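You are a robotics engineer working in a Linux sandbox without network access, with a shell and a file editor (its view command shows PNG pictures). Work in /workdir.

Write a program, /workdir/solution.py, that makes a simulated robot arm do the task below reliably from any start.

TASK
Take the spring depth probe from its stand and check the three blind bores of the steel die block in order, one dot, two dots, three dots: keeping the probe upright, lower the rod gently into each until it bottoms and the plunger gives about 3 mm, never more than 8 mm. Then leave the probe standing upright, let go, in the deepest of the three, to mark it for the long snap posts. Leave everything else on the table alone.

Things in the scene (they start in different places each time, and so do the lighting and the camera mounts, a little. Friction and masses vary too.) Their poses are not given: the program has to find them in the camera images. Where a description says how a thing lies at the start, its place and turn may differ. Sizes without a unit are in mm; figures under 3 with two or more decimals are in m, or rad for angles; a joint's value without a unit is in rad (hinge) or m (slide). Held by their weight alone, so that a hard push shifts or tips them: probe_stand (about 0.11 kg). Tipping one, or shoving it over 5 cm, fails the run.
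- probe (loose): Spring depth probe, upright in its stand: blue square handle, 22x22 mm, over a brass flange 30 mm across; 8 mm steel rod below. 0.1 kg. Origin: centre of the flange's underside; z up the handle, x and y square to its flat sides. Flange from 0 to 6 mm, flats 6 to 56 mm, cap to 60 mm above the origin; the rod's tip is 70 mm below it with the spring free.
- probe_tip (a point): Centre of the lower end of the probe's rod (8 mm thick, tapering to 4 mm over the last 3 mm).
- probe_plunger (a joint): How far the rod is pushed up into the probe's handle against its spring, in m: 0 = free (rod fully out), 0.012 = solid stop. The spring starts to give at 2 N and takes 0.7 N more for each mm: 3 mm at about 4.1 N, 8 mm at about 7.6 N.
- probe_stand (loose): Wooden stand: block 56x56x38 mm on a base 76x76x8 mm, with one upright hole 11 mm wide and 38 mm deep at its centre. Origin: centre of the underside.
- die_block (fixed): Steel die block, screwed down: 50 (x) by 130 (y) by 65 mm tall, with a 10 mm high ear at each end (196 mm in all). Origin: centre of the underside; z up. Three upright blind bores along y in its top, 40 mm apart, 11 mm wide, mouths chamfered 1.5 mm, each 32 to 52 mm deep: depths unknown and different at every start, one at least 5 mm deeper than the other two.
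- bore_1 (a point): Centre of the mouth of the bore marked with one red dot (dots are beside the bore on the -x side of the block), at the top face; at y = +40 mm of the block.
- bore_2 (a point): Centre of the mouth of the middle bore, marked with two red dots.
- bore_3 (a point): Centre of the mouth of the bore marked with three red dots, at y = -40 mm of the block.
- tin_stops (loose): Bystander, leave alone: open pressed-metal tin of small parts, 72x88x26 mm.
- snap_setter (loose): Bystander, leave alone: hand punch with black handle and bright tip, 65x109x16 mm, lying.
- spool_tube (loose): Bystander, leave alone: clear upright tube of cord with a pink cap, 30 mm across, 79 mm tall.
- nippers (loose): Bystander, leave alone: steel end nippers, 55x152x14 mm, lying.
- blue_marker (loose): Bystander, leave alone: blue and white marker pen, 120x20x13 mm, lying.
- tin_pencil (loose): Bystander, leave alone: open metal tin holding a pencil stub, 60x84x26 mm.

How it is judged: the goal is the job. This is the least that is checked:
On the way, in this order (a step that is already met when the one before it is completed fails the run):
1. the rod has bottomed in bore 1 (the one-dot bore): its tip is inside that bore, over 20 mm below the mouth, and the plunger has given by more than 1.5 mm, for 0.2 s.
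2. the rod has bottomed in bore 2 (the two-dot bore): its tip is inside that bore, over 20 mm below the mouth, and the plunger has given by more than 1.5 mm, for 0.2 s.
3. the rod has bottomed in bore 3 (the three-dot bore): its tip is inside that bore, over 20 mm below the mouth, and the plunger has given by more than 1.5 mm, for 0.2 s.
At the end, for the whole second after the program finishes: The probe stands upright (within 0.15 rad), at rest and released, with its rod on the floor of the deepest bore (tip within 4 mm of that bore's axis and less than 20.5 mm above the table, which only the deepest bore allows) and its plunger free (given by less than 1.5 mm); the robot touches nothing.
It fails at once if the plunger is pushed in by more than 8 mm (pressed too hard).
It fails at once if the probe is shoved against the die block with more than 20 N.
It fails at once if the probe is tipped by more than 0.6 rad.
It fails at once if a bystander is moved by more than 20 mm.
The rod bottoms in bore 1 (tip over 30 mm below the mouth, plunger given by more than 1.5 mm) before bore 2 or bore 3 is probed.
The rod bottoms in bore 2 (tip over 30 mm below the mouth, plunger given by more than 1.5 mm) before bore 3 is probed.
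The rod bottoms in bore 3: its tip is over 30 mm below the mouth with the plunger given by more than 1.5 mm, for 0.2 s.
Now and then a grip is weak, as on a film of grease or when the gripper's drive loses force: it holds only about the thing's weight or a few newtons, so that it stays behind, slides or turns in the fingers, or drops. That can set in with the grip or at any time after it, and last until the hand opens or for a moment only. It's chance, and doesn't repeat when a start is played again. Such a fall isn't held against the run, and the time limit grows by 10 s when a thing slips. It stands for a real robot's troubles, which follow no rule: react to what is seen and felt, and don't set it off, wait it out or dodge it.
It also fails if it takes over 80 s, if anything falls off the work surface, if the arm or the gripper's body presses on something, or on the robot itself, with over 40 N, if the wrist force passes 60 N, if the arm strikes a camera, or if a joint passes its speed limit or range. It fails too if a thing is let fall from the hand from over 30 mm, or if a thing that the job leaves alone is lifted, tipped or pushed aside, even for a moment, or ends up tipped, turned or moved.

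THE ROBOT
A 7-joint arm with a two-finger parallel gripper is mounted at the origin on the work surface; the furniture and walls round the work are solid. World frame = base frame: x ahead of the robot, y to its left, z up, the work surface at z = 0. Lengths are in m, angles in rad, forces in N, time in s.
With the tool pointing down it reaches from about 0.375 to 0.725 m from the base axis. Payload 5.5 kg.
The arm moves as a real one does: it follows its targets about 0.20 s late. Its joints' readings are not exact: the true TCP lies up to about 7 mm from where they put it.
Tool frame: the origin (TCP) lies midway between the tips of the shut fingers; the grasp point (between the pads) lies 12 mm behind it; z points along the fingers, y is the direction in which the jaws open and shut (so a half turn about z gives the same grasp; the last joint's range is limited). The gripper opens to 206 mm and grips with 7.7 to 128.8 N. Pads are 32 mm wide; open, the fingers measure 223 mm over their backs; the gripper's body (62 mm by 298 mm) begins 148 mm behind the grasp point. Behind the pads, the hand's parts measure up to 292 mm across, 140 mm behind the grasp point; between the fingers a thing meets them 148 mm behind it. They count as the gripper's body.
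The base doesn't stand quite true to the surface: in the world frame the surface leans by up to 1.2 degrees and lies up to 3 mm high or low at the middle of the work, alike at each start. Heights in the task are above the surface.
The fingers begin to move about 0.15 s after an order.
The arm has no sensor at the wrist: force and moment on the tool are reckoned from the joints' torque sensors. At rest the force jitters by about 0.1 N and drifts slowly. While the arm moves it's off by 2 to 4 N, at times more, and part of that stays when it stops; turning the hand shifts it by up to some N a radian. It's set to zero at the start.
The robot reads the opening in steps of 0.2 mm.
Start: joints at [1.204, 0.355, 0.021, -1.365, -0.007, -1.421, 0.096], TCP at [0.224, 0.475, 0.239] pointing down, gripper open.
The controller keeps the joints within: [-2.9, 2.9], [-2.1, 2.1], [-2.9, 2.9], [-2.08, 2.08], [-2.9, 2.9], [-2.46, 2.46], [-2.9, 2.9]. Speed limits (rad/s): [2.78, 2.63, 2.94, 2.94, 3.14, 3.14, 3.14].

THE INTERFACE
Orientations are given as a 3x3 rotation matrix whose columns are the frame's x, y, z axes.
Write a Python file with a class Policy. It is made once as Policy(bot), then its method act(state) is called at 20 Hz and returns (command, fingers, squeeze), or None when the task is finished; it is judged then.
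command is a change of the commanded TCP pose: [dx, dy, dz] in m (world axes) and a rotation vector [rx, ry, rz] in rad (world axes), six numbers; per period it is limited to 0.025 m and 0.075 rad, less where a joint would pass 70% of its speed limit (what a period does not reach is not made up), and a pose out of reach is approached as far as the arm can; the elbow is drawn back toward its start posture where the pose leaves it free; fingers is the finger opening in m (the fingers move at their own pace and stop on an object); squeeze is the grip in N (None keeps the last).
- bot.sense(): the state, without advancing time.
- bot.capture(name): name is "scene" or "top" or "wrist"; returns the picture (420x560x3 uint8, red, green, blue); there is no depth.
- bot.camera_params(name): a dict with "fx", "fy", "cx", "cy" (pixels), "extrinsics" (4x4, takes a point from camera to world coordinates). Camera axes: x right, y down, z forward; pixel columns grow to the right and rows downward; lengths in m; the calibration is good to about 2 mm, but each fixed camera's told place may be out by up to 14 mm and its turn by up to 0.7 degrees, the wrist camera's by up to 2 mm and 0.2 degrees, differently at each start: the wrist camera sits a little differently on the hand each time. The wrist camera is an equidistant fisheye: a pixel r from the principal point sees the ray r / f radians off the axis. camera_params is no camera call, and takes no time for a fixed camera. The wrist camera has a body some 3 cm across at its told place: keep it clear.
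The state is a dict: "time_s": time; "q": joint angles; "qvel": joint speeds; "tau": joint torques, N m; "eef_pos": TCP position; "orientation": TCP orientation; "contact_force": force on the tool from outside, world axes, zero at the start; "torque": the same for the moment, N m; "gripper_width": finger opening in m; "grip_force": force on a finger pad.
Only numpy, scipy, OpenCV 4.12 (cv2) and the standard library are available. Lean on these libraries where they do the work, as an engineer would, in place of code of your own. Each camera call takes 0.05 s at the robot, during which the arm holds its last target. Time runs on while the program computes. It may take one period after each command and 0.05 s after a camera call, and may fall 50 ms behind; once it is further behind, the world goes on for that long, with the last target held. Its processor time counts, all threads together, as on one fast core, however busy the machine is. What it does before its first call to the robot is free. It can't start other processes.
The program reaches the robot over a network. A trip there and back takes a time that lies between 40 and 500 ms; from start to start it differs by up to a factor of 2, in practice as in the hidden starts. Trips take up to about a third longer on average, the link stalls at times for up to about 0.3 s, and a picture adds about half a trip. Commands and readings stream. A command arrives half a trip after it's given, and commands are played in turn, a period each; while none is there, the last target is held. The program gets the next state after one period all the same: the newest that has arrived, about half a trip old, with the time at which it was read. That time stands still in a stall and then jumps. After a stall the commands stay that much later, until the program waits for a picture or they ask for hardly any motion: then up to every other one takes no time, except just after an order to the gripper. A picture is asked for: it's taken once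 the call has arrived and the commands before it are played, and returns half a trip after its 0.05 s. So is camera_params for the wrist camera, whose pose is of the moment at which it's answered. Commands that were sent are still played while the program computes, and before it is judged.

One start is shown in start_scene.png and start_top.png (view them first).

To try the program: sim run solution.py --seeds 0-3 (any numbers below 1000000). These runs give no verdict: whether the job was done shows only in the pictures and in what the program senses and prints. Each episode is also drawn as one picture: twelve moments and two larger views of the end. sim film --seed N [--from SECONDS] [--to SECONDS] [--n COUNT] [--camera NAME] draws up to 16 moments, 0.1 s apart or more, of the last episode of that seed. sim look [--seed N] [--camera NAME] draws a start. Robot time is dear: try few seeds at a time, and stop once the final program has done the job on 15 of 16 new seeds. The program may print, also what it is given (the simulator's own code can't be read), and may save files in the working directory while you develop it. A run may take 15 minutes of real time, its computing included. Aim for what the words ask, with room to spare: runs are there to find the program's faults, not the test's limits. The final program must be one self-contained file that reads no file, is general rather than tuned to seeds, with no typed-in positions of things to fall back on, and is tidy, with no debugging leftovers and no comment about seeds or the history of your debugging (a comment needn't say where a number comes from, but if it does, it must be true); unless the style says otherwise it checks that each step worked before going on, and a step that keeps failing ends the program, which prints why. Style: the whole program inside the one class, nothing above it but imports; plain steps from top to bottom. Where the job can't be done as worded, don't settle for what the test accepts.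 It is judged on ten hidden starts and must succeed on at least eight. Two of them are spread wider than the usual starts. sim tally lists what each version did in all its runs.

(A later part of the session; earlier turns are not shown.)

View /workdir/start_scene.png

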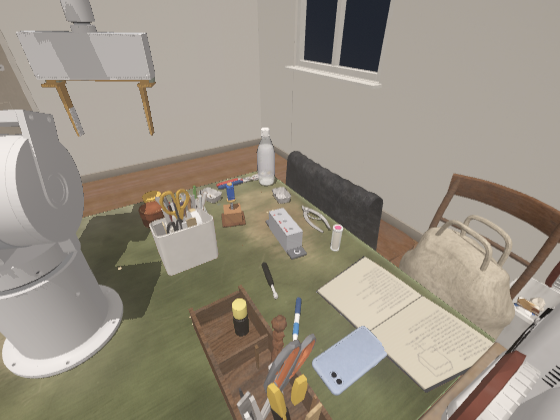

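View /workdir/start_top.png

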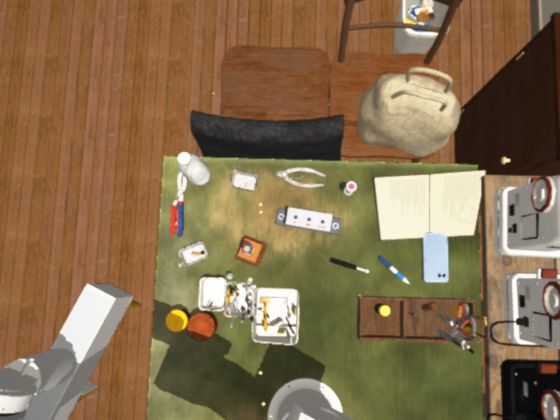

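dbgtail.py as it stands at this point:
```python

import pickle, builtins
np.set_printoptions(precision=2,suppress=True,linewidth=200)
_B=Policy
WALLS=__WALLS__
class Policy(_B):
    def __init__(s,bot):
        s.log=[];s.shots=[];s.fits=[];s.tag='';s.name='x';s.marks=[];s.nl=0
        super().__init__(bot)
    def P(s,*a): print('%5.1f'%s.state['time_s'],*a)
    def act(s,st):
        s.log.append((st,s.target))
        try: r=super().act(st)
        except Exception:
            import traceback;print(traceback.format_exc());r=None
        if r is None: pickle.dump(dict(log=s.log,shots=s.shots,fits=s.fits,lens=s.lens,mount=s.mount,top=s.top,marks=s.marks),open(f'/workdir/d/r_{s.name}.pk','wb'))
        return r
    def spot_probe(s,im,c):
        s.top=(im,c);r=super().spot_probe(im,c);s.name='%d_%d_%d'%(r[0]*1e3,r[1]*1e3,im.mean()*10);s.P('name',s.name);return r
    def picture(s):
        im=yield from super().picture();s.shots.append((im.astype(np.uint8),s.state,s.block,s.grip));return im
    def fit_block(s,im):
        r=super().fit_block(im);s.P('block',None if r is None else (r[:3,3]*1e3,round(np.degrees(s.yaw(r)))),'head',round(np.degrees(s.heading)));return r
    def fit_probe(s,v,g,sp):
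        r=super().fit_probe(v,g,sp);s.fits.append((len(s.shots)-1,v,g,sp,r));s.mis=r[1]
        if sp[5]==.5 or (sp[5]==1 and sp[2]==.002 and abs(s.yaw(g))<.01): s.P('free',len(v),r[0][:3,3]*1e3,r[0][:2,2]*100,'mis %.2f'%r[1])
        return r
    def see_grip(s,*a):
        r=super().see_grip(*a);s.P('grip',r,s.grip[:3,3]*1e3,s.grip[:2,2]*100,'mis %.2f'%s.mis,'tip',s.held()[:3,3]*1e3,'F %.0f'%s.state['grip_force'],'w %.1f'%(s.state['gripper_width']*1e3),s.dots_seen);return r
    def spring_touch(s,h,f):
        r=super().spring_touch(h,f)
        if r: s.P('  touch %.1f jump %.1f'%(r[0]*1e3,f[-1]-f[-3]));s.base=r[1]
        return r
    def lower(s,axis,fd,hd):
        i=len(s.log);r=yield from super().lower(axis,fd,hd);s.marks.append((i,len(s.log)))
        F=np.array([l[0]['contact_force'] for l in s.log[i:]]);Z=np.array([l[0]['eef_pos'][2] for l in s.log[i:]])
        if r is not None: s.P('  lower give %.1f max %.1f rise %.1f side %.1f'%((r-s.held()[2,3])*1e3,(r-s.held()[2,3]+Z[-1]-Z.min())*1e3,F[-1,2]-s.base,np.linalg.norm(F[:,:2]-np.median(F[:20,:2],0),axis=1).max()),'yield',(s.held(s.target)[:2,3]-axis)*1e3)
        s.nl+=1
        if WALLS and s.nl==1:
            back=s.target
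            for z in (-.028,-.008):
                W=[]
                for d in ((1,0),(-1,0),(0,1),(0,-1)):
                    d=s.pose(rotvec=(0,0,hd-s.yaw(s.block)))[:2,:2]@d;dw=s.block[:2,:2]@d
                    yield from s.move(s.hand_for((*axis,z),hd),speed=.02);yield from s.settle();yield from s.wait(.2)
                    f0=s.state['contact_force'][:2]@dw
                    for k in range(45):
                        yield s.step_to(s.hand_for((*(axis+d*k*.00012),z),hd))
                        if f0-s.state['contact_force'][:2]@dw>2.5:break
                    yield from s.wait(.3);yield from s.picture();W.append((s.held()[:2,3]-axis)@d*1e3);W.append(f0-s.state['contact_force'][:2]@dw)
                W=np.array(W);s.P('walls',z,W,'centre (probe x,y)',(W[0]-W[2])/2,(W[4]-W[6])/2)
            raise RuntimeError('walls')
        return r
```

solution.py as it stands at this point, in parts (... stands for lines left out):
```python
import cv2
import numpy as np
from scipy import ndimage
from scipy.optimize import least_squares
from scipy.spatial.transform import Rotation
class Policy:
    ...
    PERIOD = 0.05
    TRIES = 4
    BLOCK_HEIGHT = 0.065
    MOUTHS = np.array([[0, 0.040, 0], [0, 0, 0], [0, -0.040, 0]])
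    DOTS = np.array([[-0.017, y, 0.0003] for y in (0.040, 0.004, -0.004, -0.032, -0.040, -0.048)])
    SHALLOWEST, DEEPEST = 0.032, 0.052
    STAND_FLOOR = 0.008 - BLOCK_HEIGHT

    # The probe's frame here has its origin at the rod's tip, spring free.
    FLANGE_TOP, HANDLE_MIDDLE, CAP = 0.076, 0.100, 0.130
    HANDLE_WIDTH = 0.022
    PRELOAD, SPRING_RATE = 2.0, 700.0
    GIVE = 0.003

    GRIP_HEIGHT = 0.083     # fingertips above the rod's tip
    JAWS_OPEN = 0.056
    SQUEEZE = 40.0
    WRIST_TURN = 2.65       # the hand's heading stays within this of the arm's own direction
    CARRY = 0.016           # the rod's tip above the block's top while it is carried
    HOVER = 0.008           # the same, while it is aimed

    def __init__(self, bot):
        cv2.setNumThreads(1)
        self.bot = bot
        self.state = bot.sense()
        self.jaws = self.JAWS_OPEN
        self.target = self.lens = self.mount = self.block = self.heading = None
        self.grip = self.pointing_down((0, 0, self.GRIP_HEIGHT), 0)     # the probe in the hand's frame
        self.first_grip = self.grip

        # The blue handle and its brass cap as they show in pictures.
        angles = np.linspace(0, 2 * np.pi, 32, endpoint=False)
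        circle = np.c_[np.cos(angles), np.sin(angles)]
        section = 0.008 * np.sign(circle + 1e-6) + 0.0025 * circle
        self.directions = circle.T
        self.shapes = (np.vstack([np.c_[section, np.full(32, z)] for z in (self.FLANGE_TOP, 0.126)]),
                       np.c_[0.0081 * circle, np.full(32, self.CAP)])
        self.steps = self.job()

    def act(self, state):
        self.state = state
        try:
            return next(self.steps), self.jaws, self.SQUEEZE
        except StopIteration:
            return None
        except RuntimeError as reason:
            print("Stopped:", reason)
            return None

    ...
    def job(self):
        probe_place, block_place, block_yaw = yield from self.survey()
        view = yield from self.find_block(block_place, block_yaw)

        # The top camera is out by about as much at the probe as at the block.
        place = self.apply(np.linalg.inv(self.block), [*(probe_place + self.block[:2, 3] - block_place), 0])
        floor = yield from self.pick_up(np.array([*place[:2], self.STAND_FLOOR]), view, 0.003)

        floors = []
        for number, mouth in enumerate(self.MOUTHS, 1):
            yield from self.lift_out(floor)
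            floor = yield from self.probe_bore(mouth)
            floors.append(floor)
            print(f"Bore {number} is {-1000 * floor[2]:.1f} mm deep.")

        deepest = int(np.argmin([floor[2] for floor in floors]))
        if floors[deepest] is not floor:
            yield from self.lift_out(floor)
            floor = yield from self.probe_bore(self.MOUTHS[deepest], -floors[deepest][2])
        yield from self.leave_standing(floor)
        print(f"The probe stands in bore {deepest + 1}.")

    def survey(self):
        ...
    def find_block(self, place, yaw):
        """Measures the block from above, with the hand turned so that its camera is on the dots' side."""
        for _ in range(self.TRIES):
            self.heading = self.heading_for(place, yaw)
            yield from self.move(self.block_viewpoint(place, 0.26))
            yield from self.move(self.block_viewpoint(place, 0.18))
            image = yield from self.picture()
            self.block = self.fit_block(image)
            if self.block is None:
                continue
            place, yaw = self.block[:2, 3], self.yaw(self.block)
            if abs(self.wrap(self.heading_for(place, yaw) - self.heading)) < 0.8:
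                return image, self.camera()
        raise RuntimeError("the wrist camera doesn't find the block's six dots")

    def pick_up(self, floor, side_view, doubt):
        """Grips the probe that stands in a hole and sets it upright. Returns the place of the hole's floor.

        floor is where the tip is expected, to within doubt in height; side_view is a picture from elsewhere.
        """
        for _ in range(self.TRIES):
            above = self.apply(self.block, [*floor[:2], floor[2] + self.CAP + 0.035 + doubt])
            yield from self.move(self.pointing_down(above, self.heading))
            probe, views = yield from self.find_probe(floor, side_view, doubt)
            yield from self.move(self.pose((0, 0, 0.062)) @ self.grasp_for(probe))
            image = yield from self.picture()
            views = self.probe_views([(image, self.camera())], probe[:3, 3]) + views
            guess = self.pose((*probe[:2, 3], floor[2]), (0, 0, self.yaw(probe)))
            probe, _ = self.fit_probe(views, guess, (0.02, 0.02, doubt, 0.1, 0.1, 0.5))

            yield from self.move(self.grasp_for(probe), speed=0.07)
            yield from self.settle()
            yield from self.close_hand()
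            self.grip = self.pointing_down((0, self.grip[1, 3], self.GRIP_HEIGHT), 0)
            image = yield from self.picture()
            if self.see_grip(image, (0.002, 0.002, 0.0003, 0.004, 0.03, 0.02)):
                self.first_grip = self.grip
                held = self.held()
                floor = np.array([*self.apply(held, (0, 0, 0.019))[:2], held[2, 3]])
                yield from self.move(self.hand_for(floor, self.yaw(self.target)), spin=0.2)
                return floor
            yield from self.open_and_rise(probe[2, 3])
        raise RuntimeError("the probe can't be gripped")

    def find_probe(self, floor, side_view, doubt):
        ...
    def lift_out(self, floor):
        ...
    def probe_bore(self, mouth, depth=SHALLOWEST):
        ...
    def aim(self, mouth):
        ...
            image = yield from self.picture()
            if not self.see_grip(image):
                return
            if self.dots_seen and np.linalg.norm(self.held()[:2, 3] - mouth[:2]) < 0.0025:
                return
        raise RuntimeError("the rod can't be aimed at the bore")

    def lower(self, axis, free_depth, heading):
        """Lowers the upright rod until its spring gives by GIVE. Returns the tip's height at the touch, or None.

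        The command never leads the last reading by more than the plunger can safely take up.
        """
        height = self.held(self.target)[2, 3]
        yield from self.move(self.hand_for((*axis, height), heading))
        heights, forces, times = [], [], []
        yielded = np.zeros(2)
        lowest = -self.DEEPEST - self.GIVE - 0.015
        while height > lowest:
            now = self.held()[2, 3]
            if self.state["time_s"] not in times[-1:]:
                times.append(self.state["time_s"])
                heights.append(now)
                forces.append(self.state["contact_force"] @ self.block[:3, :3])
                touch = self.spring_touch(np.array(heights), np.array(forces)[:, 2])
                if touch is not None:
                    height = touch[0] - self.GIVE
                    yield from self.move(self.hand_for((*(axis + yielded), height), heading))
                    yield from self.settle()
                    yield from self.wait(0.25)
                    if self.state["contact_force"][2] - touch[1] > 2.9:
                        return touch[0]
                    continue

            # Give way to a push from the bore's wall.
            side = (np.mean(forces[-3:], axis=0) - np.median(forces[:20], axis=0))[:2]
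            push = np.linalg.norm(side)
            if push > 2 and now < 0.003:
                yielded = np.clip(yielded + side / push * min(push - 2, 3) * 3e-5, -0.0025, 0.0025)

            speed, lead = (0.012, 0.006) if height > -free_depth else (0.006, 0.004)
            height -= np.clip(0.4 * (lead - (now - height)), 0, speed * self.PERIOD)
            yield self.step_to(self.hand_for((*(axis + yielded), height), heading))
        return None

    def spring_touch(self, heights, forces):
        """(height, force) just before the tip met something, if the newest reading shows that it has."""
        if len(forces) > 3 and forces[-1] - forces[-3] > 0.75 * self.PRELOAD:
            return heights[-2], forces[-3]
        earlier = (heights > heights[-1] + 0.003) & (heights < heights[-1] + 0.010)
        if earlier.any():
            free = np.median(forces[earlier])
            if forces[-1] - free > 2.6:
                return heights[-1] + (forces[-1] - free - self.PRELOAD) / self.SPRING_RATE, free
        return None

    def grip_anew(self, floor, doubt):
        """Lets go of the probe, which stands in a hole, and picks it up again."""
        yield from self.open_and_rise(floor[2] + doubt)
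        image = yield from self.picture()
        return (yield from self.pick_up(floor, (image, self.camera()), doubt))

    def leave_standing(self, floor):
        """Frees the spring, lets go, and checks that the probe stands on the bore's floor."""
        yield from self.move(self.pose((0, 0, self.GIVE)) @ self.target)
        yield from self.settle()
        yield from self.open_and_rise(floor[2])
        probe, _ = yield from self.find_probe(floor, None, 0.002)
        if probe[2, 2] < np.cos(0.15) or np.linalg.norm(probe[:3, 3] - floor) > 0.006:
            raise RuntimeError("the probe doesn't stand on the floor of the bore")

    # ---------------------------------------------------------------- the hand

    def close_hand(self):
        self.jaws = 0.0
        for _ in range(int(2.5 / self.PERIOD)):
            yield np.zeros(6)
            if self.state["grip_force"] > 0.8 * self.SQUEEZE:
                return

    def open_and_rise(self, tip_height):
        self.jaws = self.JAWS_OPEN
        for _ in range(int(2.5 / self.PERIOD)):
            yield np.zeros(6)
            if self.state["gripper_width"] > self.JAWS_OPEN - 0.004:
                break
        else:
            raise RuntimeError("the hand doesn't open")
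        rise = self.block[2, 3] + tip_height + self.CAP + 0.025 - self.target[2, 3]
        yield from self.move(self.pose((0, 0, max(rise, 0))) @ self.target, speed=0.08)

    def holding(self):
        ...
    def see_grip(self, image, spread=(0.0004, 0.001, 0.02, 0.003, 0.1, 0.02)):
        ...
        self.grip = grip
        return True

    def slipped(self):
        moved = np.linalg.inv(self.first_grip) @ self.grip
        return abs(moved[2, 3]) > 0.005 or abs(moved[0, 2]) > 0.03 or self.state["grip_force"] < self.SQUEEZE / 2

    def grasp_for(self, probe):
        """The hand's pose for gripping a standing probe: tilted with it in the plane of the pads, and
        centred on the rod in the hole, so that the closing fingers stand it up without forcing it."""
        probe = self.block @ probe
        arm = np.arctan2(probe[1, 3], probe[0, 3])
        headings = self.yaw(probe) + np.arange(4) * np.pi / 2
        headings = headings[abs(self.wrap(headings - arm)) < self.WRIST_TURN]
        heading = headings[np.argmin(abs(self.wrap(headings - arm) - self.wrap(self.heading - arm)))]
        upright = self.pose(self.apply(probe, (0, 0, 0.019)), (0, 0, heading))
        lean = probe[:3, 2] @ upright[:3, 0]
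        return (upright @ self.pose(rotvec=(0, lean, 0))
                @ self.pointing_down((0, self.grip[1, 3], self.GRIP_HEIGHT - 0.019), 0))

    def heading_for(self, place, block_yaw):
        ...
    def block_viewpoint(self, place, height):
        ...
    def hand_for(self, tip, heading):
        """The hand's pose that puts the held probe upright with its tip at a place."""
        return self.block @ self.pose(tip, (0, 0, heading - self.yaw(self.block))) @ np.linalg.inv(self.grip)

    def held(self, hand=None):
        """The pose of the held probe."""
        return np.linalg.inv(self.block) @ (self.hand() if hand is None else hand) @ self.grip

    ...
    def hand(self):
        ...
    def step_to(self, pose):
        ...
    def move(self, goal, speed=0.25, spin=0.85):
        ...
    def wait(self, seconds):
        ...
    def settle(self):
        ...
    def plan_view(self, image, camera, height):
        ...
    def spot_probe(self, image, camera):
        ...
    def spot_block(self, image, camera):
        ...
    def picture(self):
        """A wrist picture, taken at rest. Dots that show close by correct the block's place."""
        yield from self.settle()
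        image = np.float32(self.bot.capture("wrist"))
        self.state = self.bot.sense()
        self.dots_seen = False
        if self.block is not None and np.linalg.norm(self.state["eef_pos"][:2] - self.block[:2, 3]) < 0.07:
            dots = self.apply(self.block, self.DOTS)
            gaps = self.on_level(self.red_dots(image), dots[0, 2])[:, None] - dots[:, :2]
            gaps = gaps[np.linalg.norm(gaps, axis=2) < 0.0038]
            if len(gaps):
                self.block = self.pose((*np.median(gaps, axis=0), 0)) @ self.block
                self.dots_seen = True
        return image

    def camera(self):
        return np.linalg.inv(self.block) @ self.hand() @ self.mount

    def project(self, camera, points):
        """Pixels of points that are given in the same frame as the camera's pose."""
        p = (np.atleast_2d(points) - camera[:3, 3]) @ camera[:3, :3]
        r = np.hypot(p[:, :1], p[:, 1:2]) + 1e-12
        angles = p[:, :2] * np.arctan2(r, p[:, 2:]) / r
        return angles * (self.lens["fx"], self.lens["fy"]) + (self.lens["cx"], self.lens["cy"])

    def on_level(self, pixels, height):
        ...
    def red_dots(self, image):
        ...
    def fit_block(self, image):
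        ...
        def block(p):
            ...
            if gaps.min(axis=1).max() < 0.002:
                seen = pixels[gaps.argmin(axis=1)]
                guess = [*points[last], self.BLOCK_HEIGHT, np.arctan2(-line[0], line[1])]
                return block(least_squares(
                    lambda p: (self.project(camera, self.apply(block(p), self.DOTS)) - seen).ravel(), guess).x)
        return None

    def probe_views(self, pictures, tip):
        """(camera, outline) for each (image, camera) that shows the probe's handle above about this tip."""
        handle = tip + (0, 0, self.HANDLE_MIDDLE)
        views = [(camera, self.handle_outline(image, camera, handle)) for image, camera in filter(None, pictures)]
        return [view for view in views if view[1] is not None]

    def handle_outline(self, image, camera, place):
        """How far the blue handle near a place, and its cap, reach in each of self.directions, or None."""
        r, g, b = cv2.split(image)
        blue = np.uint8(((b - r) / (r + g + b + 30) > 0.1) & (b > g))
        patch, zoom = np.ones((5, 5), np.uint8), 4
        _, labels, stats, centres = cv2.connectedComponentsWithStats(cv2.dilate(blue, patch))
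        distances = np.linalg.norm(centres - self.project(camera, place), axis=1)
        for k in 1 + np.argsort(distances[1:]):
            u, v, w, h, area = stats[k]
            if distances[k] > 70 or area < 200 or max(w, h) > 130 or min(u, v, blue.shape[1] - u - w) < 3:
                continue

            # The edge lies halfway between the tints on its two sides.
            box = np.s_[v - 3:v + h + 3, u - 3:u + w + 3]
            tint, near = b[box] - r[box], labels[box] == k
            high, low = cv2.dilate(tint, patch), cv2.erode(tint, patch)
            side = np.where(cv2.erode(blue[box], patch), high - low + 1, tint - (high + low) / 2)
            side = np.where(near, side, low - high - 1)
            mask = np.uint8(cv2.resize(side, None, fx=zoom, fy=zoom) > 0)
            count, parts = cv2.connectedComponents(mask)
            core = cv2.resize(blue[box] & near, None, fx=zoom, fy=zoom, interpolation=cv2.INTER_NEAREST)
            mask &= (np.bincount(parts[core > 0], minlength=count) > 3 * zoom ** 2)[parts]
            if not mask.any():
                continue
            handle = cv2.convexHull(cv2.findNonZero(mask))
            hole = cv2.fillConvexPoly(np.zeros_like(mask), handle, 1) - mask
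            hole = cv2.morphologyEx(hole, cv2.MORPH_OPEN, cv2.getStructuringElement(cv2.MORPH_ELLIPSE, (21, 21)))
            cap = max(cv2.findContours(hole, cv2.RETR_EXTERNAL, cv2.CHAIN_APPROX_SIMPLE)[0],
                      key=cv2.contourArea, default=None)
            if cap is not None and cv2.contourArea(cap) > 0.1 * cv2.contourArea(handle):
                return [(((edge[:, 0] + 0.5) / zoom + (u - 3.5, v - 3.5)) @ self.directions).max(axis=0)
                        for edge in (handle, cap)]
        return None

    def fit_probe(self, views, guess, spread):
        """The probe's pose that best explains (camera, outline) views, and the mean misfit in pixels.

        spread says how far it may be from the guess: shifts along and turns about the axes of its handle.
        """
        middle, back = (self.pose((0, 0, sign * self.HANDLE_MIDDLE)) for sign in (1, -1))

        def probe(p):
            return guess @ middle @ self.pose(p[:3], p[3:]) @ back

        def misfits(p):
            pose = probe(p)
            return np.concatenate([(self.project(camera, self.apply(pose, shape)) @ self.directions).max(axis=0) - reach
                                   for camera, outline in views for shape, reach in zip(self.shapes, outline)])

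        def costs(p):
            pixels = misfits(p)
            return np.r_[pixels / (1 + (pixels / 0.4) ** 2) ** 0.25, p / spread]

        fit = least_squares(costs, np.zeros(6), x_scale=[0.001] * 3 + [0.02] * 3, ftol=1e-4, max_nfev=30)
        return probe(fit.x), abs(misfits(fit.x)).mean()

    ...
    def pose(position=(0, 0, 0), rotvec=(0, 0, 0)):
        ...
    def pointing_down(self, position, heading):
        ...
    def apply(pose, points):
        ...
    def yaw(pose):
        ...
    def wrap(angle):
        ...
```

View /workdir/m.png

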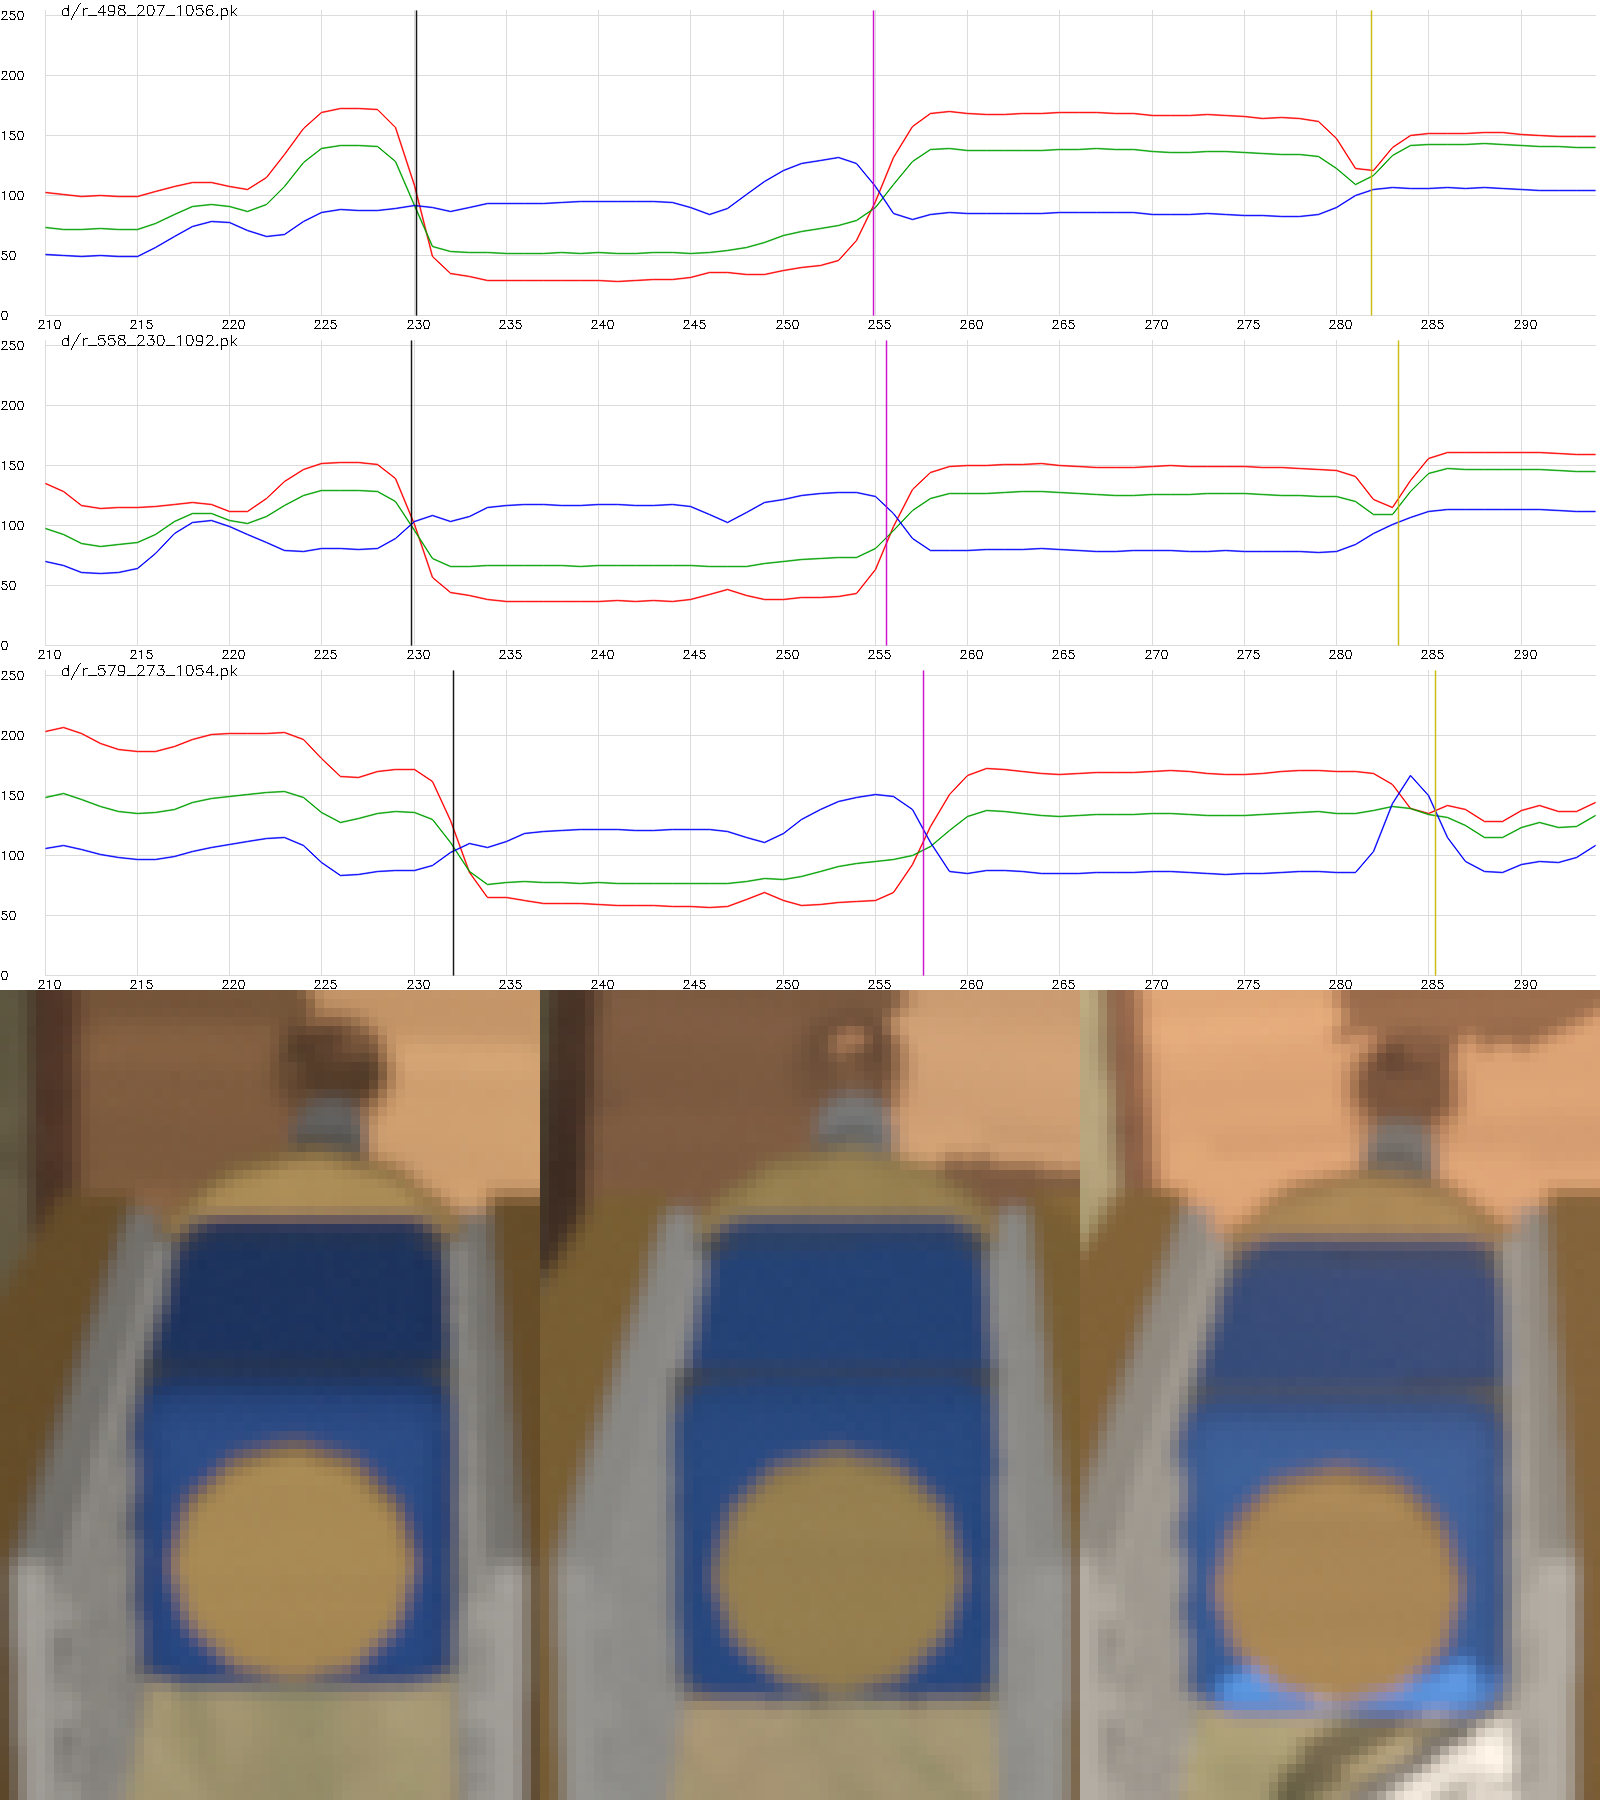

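```bash
cd /workdir; cat > ed.py <<'E'
import re
s=open('solution.py').read()
def between(a,b,new):
    global s
    i=s.index(a);j=s.index(b,i);s=s[:i]+new+s[j:]
def rep(a,b):
    global s
    assert s.count(a)==1,(a,s.count(a));s=s.replace(a,b)
rep("FLANGE_TOP, HANDLE_MIDDLE, CAP = 0.076, 0.100, 0.130","HANDLE_MIDDLE, CAP = 0.100, 0.130")
rep("(self.FLANGE_TOP, 0.126)","(0.0795, 0.126)")
rep("SQUEEZE = 40.0","SQUEEZE = 30.0")
rep("""        self.first_grip = self.grip

        # The blue""","""        self.first_grip = self.first_misfit = None
        self.dots_seen = False

        # The blue""")
between("        view = yield from self.find_block","        floors = []","""        yield from self.find_block(block_place, block_yaw)

        # The top camera is out by about as much at the probe as at the block.
        place = self.apply(np.linalg.inv(self.block), [*(probe_place + self.block[:2, 3] - block_place), 0])
        floor = yield from self.fetch(np.array([*place[:2], self.STAND_FLOOR]), 0.003)

""")
rep("                return image, self.camera()\n","                return\n")
between("    def pick_up(","    def aim(",'''    def fetch(self, floor, doubt):
        """Looks at the standing probe from over the block, to tell its height, then goes and picks it up."""
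        image = yield from self.picture()
        views = self.probe_views(image, floor)
        above = self.apply(self.block, floor + (0, 0, self.CAP + 0.035 + doubt))
        yield from self.move(self.pointing_down(above, self.heading))
        return (yield from self.pick_up(floor, doubt, views))

    def pick_up(self, floor, doubt, views):
        """Grips the probe that stands in a hole and sets it upright. Returns the place of the hole's floor.

        floor is where the tip is expected, to within doubt in height; views are those taken of it so far.
        """
        for _ in range(self.TRIES):
            probe = yield from self.find_probe(floor, doubt, views)
            if self.target[2, 3] > self.block[2, 3] + probe[2, 3] + self.CAP:
                yield from self.move(self.pose((0, 0, 0.062)) @ self.grasp_for(probe))
                probe = yield from self.find_probe(floor, doubt, views)
            yield from self.move(self.grasp_for(probe), speed=0.07)
            yield from self.settle()
            yield from self.close_hand()

            self.grip = self.pointing_down((0, self.grip[1, 3], self.GRIP_HEIGHT), 0)
            self.first_grip = None
            image = yield from self.picture()
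            if self.see_grip(image) and not self.slipped():
                held = self.held()
                floor = np.array([*self.apply(held, (0, 0, self.IN_HOLE))[:2], held[2, 3]])
                yield from self.move(self.hand_for(floor, self.yaw(self.target)), spin=0.2)
                return floor
            print("The grip isn't sound.")
            floor, doubt, views = probe[:3, 3], 0.001, []
            yield from self.open_hand(floor)
        raise RuntimeError("the probe can't be gripped")

    def find_probe(self, floor, doubt, views):
        """The pose of the probe that stands below the hand, from a new view, which is added to views."""
        for _ in range(self.TRIES):
            image = yield from self.picture()
            view = self.probe_views(image, floor)
            if not view:
                continue
            fits = [self.fit_probe(view, self.pose(floor, (0, 0, yaw)), (0.05, 0.05, doubt, 0.1, 0.1, 1))
                    for yaw in (-0.5, 0, 0.5)]
            probe, misfit = min(fits, key=lambda fit: np.nanmean(abs(fit[1])))
            if np.nanmean(abs(misfit)) < 1 and probe[2, 2] > np.cos(0.3):
                views += view
                guess = self.pose((*probe[:2, 3], floor[2]), (0, 0, self.yaw(probe)))
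                return self.fit_probe(views, guess, (0.05, 0.05, doubt, 0.1, 0.1, 0.5))[0]
        raise RuntimeError("the probe isn't standing where it should be")

    def lift_out(self, floor):
        """Draws the probe out of its hole; if it slips, puts it back and grips it anew."""
        for _ in range(self.TRIES):
            heading = self.yaw(self.target)
            yield from self.move(self.hand_for((*floor[:2], self.CARRY), heading), speed=0.045)
            image = yield from self.picture()
            holding = self.see_grip(image)
            if holding and not self.slipped():
                return
            print("The probe slipped on the way up.")
            if holding and self.held()[2, 3] > floor[2] + 0.005:
                yield from self.lower(floor[:2], -floor[2], heading)
                yield from self.ease_off()
                image = yield from self.picture()
                if self.see_grip(image) and self.held()[2, 3] > floor[2] + 0.010:
                    continue
            yield from self.open_hand(floor)
            floor = yield from self.pick_up(floor, 0.001, [])
        raise RuntimeError("the probe keeps slipping when it is lifted")

    def probe_bore(self, mouth, least_depth=SHALLOWEST):
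        """Bottoms the rod in a bore and presses the plunger in. Returns the place of the bore's floor."""
        for _ in range(self.TRIES):
            if self.held()[2, 3] > 0:
                yield from self.aim(mouth)
            touch = yield from self.lower(mouth[:2], least_depth, self.heading)
            slid = self.grip[2, 3] - self.first_grip[2, 3]
            image = yield from self.picture()
            holding = self.see_grip(image)
            if holding and self.held()[2, 3] > 0.008 - self.SHALLOWEST:
                print("The rod caught before the bottom.")
                yield from self.move(self.hand_for((*self.held()[:2, 3], self.CARRY), self.heading), speed=0.04)
                continue
            if holding and touch is not None and not self.slipped():
                return np.array([*mouth[:2], touch + slid])

            print("The probe slipped on the way down.")
            if holding:
                floor = np.array([*mouth[:2], self.held()[2, 3] + self.given])
                yield from self.ease_off()
                yield from self.open_hand(floor)
                floor = yield from self.pick_up(floor, 0.001, [])
            else:
                floor = np.array([*mouth[:2], -(self.SHALLOWEST + self.DEEPEST) / 2])
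                yield from self.open_hand(floor + (0, 0, 0.01))
                yield from self.move(self.block_viewpoint(self.block[:2, 3], 0.19))
                floor = yield from self.fetch(floor, 0.01)
            yield from self.move(self.hand_for((*mouth[:2], floor[2] + 0.010), self.heading), speed=0.03)
            yield from self.settle()
        raise RuntimeError("the rod doesn't reach the bottom of the bore")

''')
between("    def lower(","    def spring_touch",'''    def lower(self, axis, least_depth, heading):
        """Lowers the upright rod until its spring gives by GIVE. Returns the tip's height at the touch, or None.

        The command never leads the newest reading by more than the plunger can safely take up.
        """
        height = self.held(self.target)[2, 3]
        yield from self.move(self.hand_for((*axis, height), heading))
        readings = {}
        aside = np.zeros(2)
        self.given = 0.0
        while height > -self.DEEPEST - 0.018 and self.holding():
            now = self.held()[2, 3]
            readings[self.state["time_s"]] = (now, *self.state["contact_force"] @ self.block[:3, :3])
            heights, forces = np.hsplit(np.array(list(readings.values())), [1])

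            touch = self.spring_touch(heights[:, 0], forces[:, 2])
            if touch is not None:
                touch, free_force = touch
                height = touch - self.GIVE
                yield from self.move(self.hand_for((*(axis + aside), height), heading))
                yield from self.settle()
                yield from self.wait(0.25)
                given = (self.state["contact_force"][2] - free_force - self.PRELOAD) / self.SPRING_RATE
                if given > 0.45 * self.GIVE:
                    self.given = given
                    return touch
                readings[self.state["time_s"] - 0.01] = (self.held()[2, 3], *self.state["contact_force"] @ self.block[:3, :3])
                continue

            # Give way to a push from the hole's wall.
            side = (forces[-3:].mean(axis=0) - np.median(forces[:20], axis=0))[:2]
            push = np.linalg.norm(side)
            if push > 2 and now < 0.003:
                aside = np.clip(aside + side / push * min(push - 2, 3) * 3e-5, -0.002, 0.002)

            speed, lead = (0.014, 0.0062) if height > 0.005 - least_depth else (0.007, 0.0045)
            height -= np.clip(0.4 * (lead - (now - height)), 0, speed * self.PERIOD)
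            yield self.step_to(self.hand_for((*(axis + aside), height), heading))
        return None

''')
between("    def spring_touch","    # ---------------------------------------------------------------- the hand",'''    def spring_touch(self, heights, forces):
        """(height, force) at which the tip met something, if the newest reading shows that it has.

        The preload shows as a step in the force; a rod that rubs on the wall shows only the spring's slope.
        """
        if len(forces) > 3 and heights[-3] - heights[-1] < 0.004 and forces[-1] - forces[-3] > 0.75 * self.PRELOAD:
            return heights[-2:].mean(), forces[-3]
        earlier = (heights > heights[-1] + 0.003) & (heights < heights[-1] + 0.010)
        if earlier.any():
            free = np.median(forces[earlier])
            if forces[-1] - free > 1.3 * self.PRELOAD:
                return heights[-1] + (forces[-1] - free - self.PRELOAD) / self.SPRING_RATE, free
        return None

    def ease_off(self):
        """Raises the hand until the spring is free."""
        yield from self.move(self.pose((0, 0, min(self.given, self.GIVE))) @ self.target)
        yield from self.settle()

    def leave_standing(self, floor):
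        """Lets go, draws back, and checks that the probe stands on the bore's floor."""
        yield from self.ease_off()
        yield from self.open_hand(floor)
        yield from self.rise_clear(floor)
        probe = yield from self.find_probe(floor, 0.002, [])
        if probe[2, 2] < np.cos(0.15) or np.linalg.norm(probe[:3, 3] - floor) > 0.006:
            raise RuntimeError("the probe doesn't stand on the floor of the bore")

''')
between("    def open_and_rise","    def grasp_for",'''    def open_hand(self, floor):
        """Lets go of the probe that stands on a floor; fingertips near its top are drawn clear of it."""
        self.jaws = self.JAWS_OPEN
        for _ in range(int(2.5 / self.PERIOD)):
            yield np.zeros(6)
            if self.state["gripper_width"] > self.JAWS_OPEN - 0.004:
                break
        else:
            raise RuntimeError("the hand doesn't open")
        if self.target[2, 3] > self.block[2, 3] + floor[2] + self.CAP - 0.010:
            yield from self.rise_clear(floor)

    def rise_clear(self, floor):
        rise = self.block[2, 3] + floor[2] + self.CAP + 0.025 - self.target[2, 3]
        yield from self.move(self.pose((0, 0, max(rise, 0))) @ self.target, speed=0.08)

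    def holding(self):
        return abs(self.state["gripper_width"] - self.HANDLE_WIDTH) < 0.002

    def see_grip(self, image):
        """Measures how the probe sits between the fingers; False if they don't hold it.

        The first picture of a grip is the reference: later ones only tell how the probe has moved since.
        """
        outline = self.handle_outline(image, self.mount, self.apply(self.grip, (0, 0, self.HANDLE_MIDDLE)))
        if outline is None or not self.holding():
            return False
        if self.first_grip is None:
            grip, misfit = self.fit_probe([(self.mount, outline)], self.grip, (0.002, 0.002, 0.0002, 0.002, 0.03, 0.02))
            self.first_grip, self.first_misfit = grip, np.nan_to_num(misfit).reshape(2, -1).clip(-0.7, 0.7)
        else:
            views = [(self.mount, outline + self.first_misfit)]
            grip, misfit = self.fit_probe(views, self.first_grip, (0.0003, 0.0005, 0.01, 0.002, 0.1, 0.02))
        if np.nanmean(abs(misfit)) > 1.2:
            return False
        self.grip = grip
        return True

    def slipped(self):
        """Whether the probe has slid or turned in the fingers, or their force has sagged."""
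        moved = np.linalg.inv(self.first_grip) @ self.grip
        return abs(moved[2, 3]) > 0.002 or abs(moved[0, 2]) > 0.04 or self.state["grip_force"] < 0.8 * self.SQUEEZE

''')
rep("self.apply(probe, (0, 0, 0.019))","self.apply(probe, (0, 0, self.IN_HOLE))")
rep("self.GRIP_HEIGHT - 0.019","self.GRIP_HEIGHT - self.IN_HOLE")
rep("HANDLE_MIDDLE, CAP = 0.100, 0.130","IN_HOLE, HANDLE_MIDDLE, CAP = 0.019, 0.100, 0.130")
rep("        self.dots_seen = False\n\n        # The blue","        self.dots_seen = False\n        self.given = 0.0\n\n        # The blue")
rep('self.state["grip_force"] > 0.8 * self.SQUEEZE','self.state["grip_force"] > 0.9 * self.SQUEEZE')
between("    def probe_views","    def handle_outline",'''    def probe_views(self, image, tip):
        """[(camera, outline)] if the picture just taken shows the probe's handle above about this tip, else []."""
        camera = np.linalg.inv(self.block) @ self.hand() @ self.mount
        outline = self.handle_outline(image, camera, tip + (0, 0, self.HANDLE_MIDDLE))
        return [] if outline is None else [(camera, outline)]

''')
between("    def camera(self)","    def project","")
between("                return [(((edge","        return None\n\n    def fit_probe",'''                reach = np.array([(((edge[:, 0] + 0.5) / zoom + (u - 3.5, v - 3.5)) @ self.directions).max(axis=0)
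                                  for edge in (handle, cap)])
                reach[1, reach[0] - reach[1] < 3] = np.nan     # no blue behind the cap's edge here
                return reach
''')
rep("and the mean misfit in pixels","and its misfits in pixels")
rep("pixels = misfits(p)","pixels = np.nan_to_num(misfits(p))")
rep("abs(misfits(fit.x)).mean()","misfits(fit.x)")
rep("""                readings[self.state["time_s"] - 0.01] = (self.held()[2, 3], *self.state["contact_force"] @ self.block[:3, :3])
                continue
""","""                continue
""")
rep("heights[-3] - heights[-1] < 0.004","heights[-3] - heights[-1] < 0.004")
open('solution.py','w').write(s)
d=open('dbgtail.py').read()
d=d.replace("s.mis=r[1]","s.mis=np.nanmean(abs(r[1]))").replace("if sp[5]==.5 or (sp[5]==1 and sp[2]==.002 and abs(s.yaw(g))<.01):","if sp[5]==.5:").replace("'mis %.2f'%r[1]","'mis %.2f'%s.mis")
open('dbgtail.py','w').write(d)
E
python3 ed.py; cat > nub.py <<'E'
import pickle,glob,cv2,numpy as np,sys
np.set_printoptions(precision=2,suppress=True,linewidth=200)
from solution import Policy
class Bot:
    def sense(s): return None
for f in sorted(glob.glob('d/r_*')):
    D=pickle.load(open(f,'rb'));P=Policy(Bot());P.lens=D['lens'];P.mount=D['mount']
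    G=[x for x in D['fits'] if x[3][5]==.02]
    out=[]
    for i,*_ in G[:2]:
        im,P.state,P.block,_=D['shots'][i];im=np.float32(im);ok=P.see_grip(im)
    c=P.project(P.mount,P.apply(P.grip,[[.004,0,.003]]))[0]
    u=int(round(c[0]));p=im[208:226,u-1:u+2].mean(1);t=(p[:,2]-p[:,0])/p.sum(1);k=t[4:].argmax()+4;lo=t[:k].min();h=(t[k]+lo)/2
    j=np.where(t[:k]<h)[0][-1];row=208+j+(h-t[j])/(t[j+1]-t[j])
    w=im[int(round(row))+3,u-8:u+9];tt=np.clip((w[:,2]-w[:,0])/w.sum(1)-h,0,1)
    print(f,P.first_grip[:3,3]*1e3,P.grip[:3,3]*1e3,P.grip[0,2].round(3),'row err %.2f col err %.2f'%(row-c[1],(tt@np.arange(u-8,u+9))/(tt.sum()+1e-9)-c[0]),t[k].round(2))
E
python3 nub.py
```

```text
d/r_498_207_1056.pk [ 1.52  1.58 83.03] [ 1.02  1.32 83.57] -0.001 row err -1.30 col err -0.27 -0.01
d/r_558_230_1092.pk [ 2.16  1.47 83.  ] [ 2.15  1.45 82.96] -0.014 row err -0.35 col err -2.15 -0.0
d/r_579_273_1054.pk [-0.73 -0.81 83.01] [-0.6  -0.77 83.41] -0.001 row err -0.37 col err 1.06 -0.04
```

```bash
cd /workdir; cat > edlib.py <<'E'
s=open('solution.py').read()
def between(a,b,new):
    global s
    i=s.index(a);j=s.index(b,i);s=s[:i]+new+s[j:]
def rep(a,b):
    global s
    assert s.count(a)==1,(a,s.count(a));s=s.replace(a,b)
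def save(): open('solution.py','w').write(s)
E
cat > ed.py <<'E'
from edlib import *
rep("(0.0795, 0.126)","(0.080, 0.126)")
rep("        self.dots_seen = False\n        self.given","        self.tip_error = np.eye(4)      # from where the handle puts the tip to where it is seen\n        self.dots_seen = False\n        self.given")
rep("@ np.linalg.inv(self.grip)\n","@ np.linalg.inv(self.grip @ self.tip_error)\n")
rep("if hand is None else hand) @ self.grip\n","if hand is None else hand) @ self.grip @ self.tip_error\n")
between("        floors = []","        deepest =",'''        image = yield from self.lift_out(floor)
        self.see_tip(image)

        floors = []
        for number, mouth in enumerate(self.MOUTHS, 1):
            if floors:
                yield from self.lift_out(floors[-1])
            floors.append((yield from self.probe_bore(mouth)))
            print(f"Bore {number} is {-1000 * floors[-1][2]:.1f} mm deep.")

''')
rep('''        if floors[deepest] is not floor:
            yield from self.lift_out(floor)
''','''        floor = floors[-1]
        if deepest != len(floors) - 1:
            yield from self.lift_out(floor)
''')
rep('''            if holding and not self.slipped():
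                return
''','''            if holding and not self.slipped():
                return image
''')
rep('''and grips it anew."""''','''and grips it anew. Returns the last picture."""''')
rep("    def slipped(self):",'''    def see_tip(self, image):
        """Refines the tip's place in the hand from the rod's grey end, which shows against the stand's wood."""
        front = self.apply(self.grip, (0.004, 0, 0.003))
        pixel = self.project(self.mount, front)[0]
        u, v = np.round(pixel).astype(int) - (10, 7)
        r, g, b = cv2.split(image[v:v + 19, u:u + 21])
        rod = self.fine_mask(b - r, np.uint8(abs(b - r) < 0.1 * (r + g + b)))
        contours = cv2.findContours(rod, cv2.RETR_EXTERNAL, cv2.CHAIN_APPROX_NONE)[0]
        if contours:
            edge = (max(contours, key=cv2.contourArea)[:, 0] + 0.5) / self.ZOOM + (u - 0.5, v - 0.5)
            (left, top), (right, _) = edge.min(axis=0), edge.max(axis=0)
            error = np.array([top, (left + right) / 2]) - pixel[::-1]
            if 5 < right - left < 12 and abs(error).max() < 4:
                scale = np.linalg.norm(front - self.mount[:3, 3]) / self.lens["fx"]
                self.tip_error = self.pose((*(-scale * error), 0))

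    def slipped(self):''')
between("        patch, zoom = np.ones","        distances =","""        _, labels, stats, centres = cv2.connectedComponentsWithStats(cv2.dilate(blue, np.ones((5, 5), np.uint8)))
""")
between("\n            # The edge lies halfway","            if not mask.any()","""            box = np.s_[v - 3:v + h + 3, u - 3:u + w + 3]
            mask = self.fine_mask(b[box] - r[box], blue[box] & (labels[box] == k))
""")
rep("(edge[:, 0] + 0.5) / zoom","(edge[:, 0] + 0.5) / self.ZOOM")
rep("    def fit_probe(",'''    def fine_mask(self, tint, rough):
        """An enlarged copy of a rough mask, with its edge halfway between the tints on the two sides."""
        patch = np.ones((5, 5), np.uint8)
        high, low = cv2.dilate(tint, patch), cv2.erode(tint, patch)
        side = np.where(cv2.erode(rough, patch), high - low + 1, tint - (high + low) / 2)
        side = np.where(cv2.dilate(rough, patch), side, low - high - 1)
        mask = np.uint8(cv2.resize(side, None, fx=self.ZOOM, fy=self.ZOOM) > 0)
        count, parts = cv2.connectedComponents(mask)
        core = cv2.resize(rough, None, fx=self.ZOOM, fy=self.ZOOM, interpolation=cv2.INTER_NEAREST)
        return mask & (np.bincount(parts[core > 0], minlength=count) > 3 * self.ZOOM ** 2)[parts]

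    def fit_probe(''')
rep("    TRIES = 4\n","    TRIES = 4\n    ZOOM = 4                # edges are traced to this part of a pixel\n")
save()
E
python3 ed.py; cat >> dbgtail.py <<'E'
    def see_tip(s,im):
        super().see_tip(im);s.P('tip_error',s.tip_error[:2,3]*1e3)
E
cat > nub.py <<'E'
import pickle,glob,cv2,numpy as np,sys
np.set_printoptions(precision=2,suppress=True,linewidth=200)
from solution import Policy
class Bot:
    def sense(s): return None
T=[]
for f in sorted(glob.glob('d/r_*'))[:20]:
    D=pickle.load(open(f,'rb'));P=Policy(Bot());P.lens=D['lens'];P.mount=D['mount']
    G=[x for x in D['fits'] if x[3][5]==.02]
    for i,*_ in G[:2]:
        im,P.state,P.block,_=D['shots'][i];im=np.float32(im);ok=P.see_grip(im)
    P.see_tip(im);print(f,P.tip_error[:2,3]*1e3)
    a=cv2.resize(np.uint8(im)[205:235,260:290,::-1],None,fx=10,fy=10,interpolation=cv2.INTER_CUBIC)
    for E,c in((np.eye(4),(0,0,255)),(P.tip_error,(0,255,0))):
        q=P.project(P.mount,P.apply(P.grip@E,np.c_[P.directions.T*.004,[.003]*32]));cv2.polylines(a,[((q-(260,205)+.5)*10).astype(np.int32)],True,c)
    T.append(a)
T+=[T[0]*0]*(-len(T)%5);cv2.imwrite('m.png',np.vstack([np.hstack(T[i:i+5]) for i in range(0,len(T),5)]))
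E
python3 nub.py
```

View /workdir/m.png

```text
d/r_498_207_1056.pk [2.06 0.28]
d/r_558_230_1092.pk [0.01 1.84]
d/r_579_273_1054.pk [ 0.06 -0.9 ]
```

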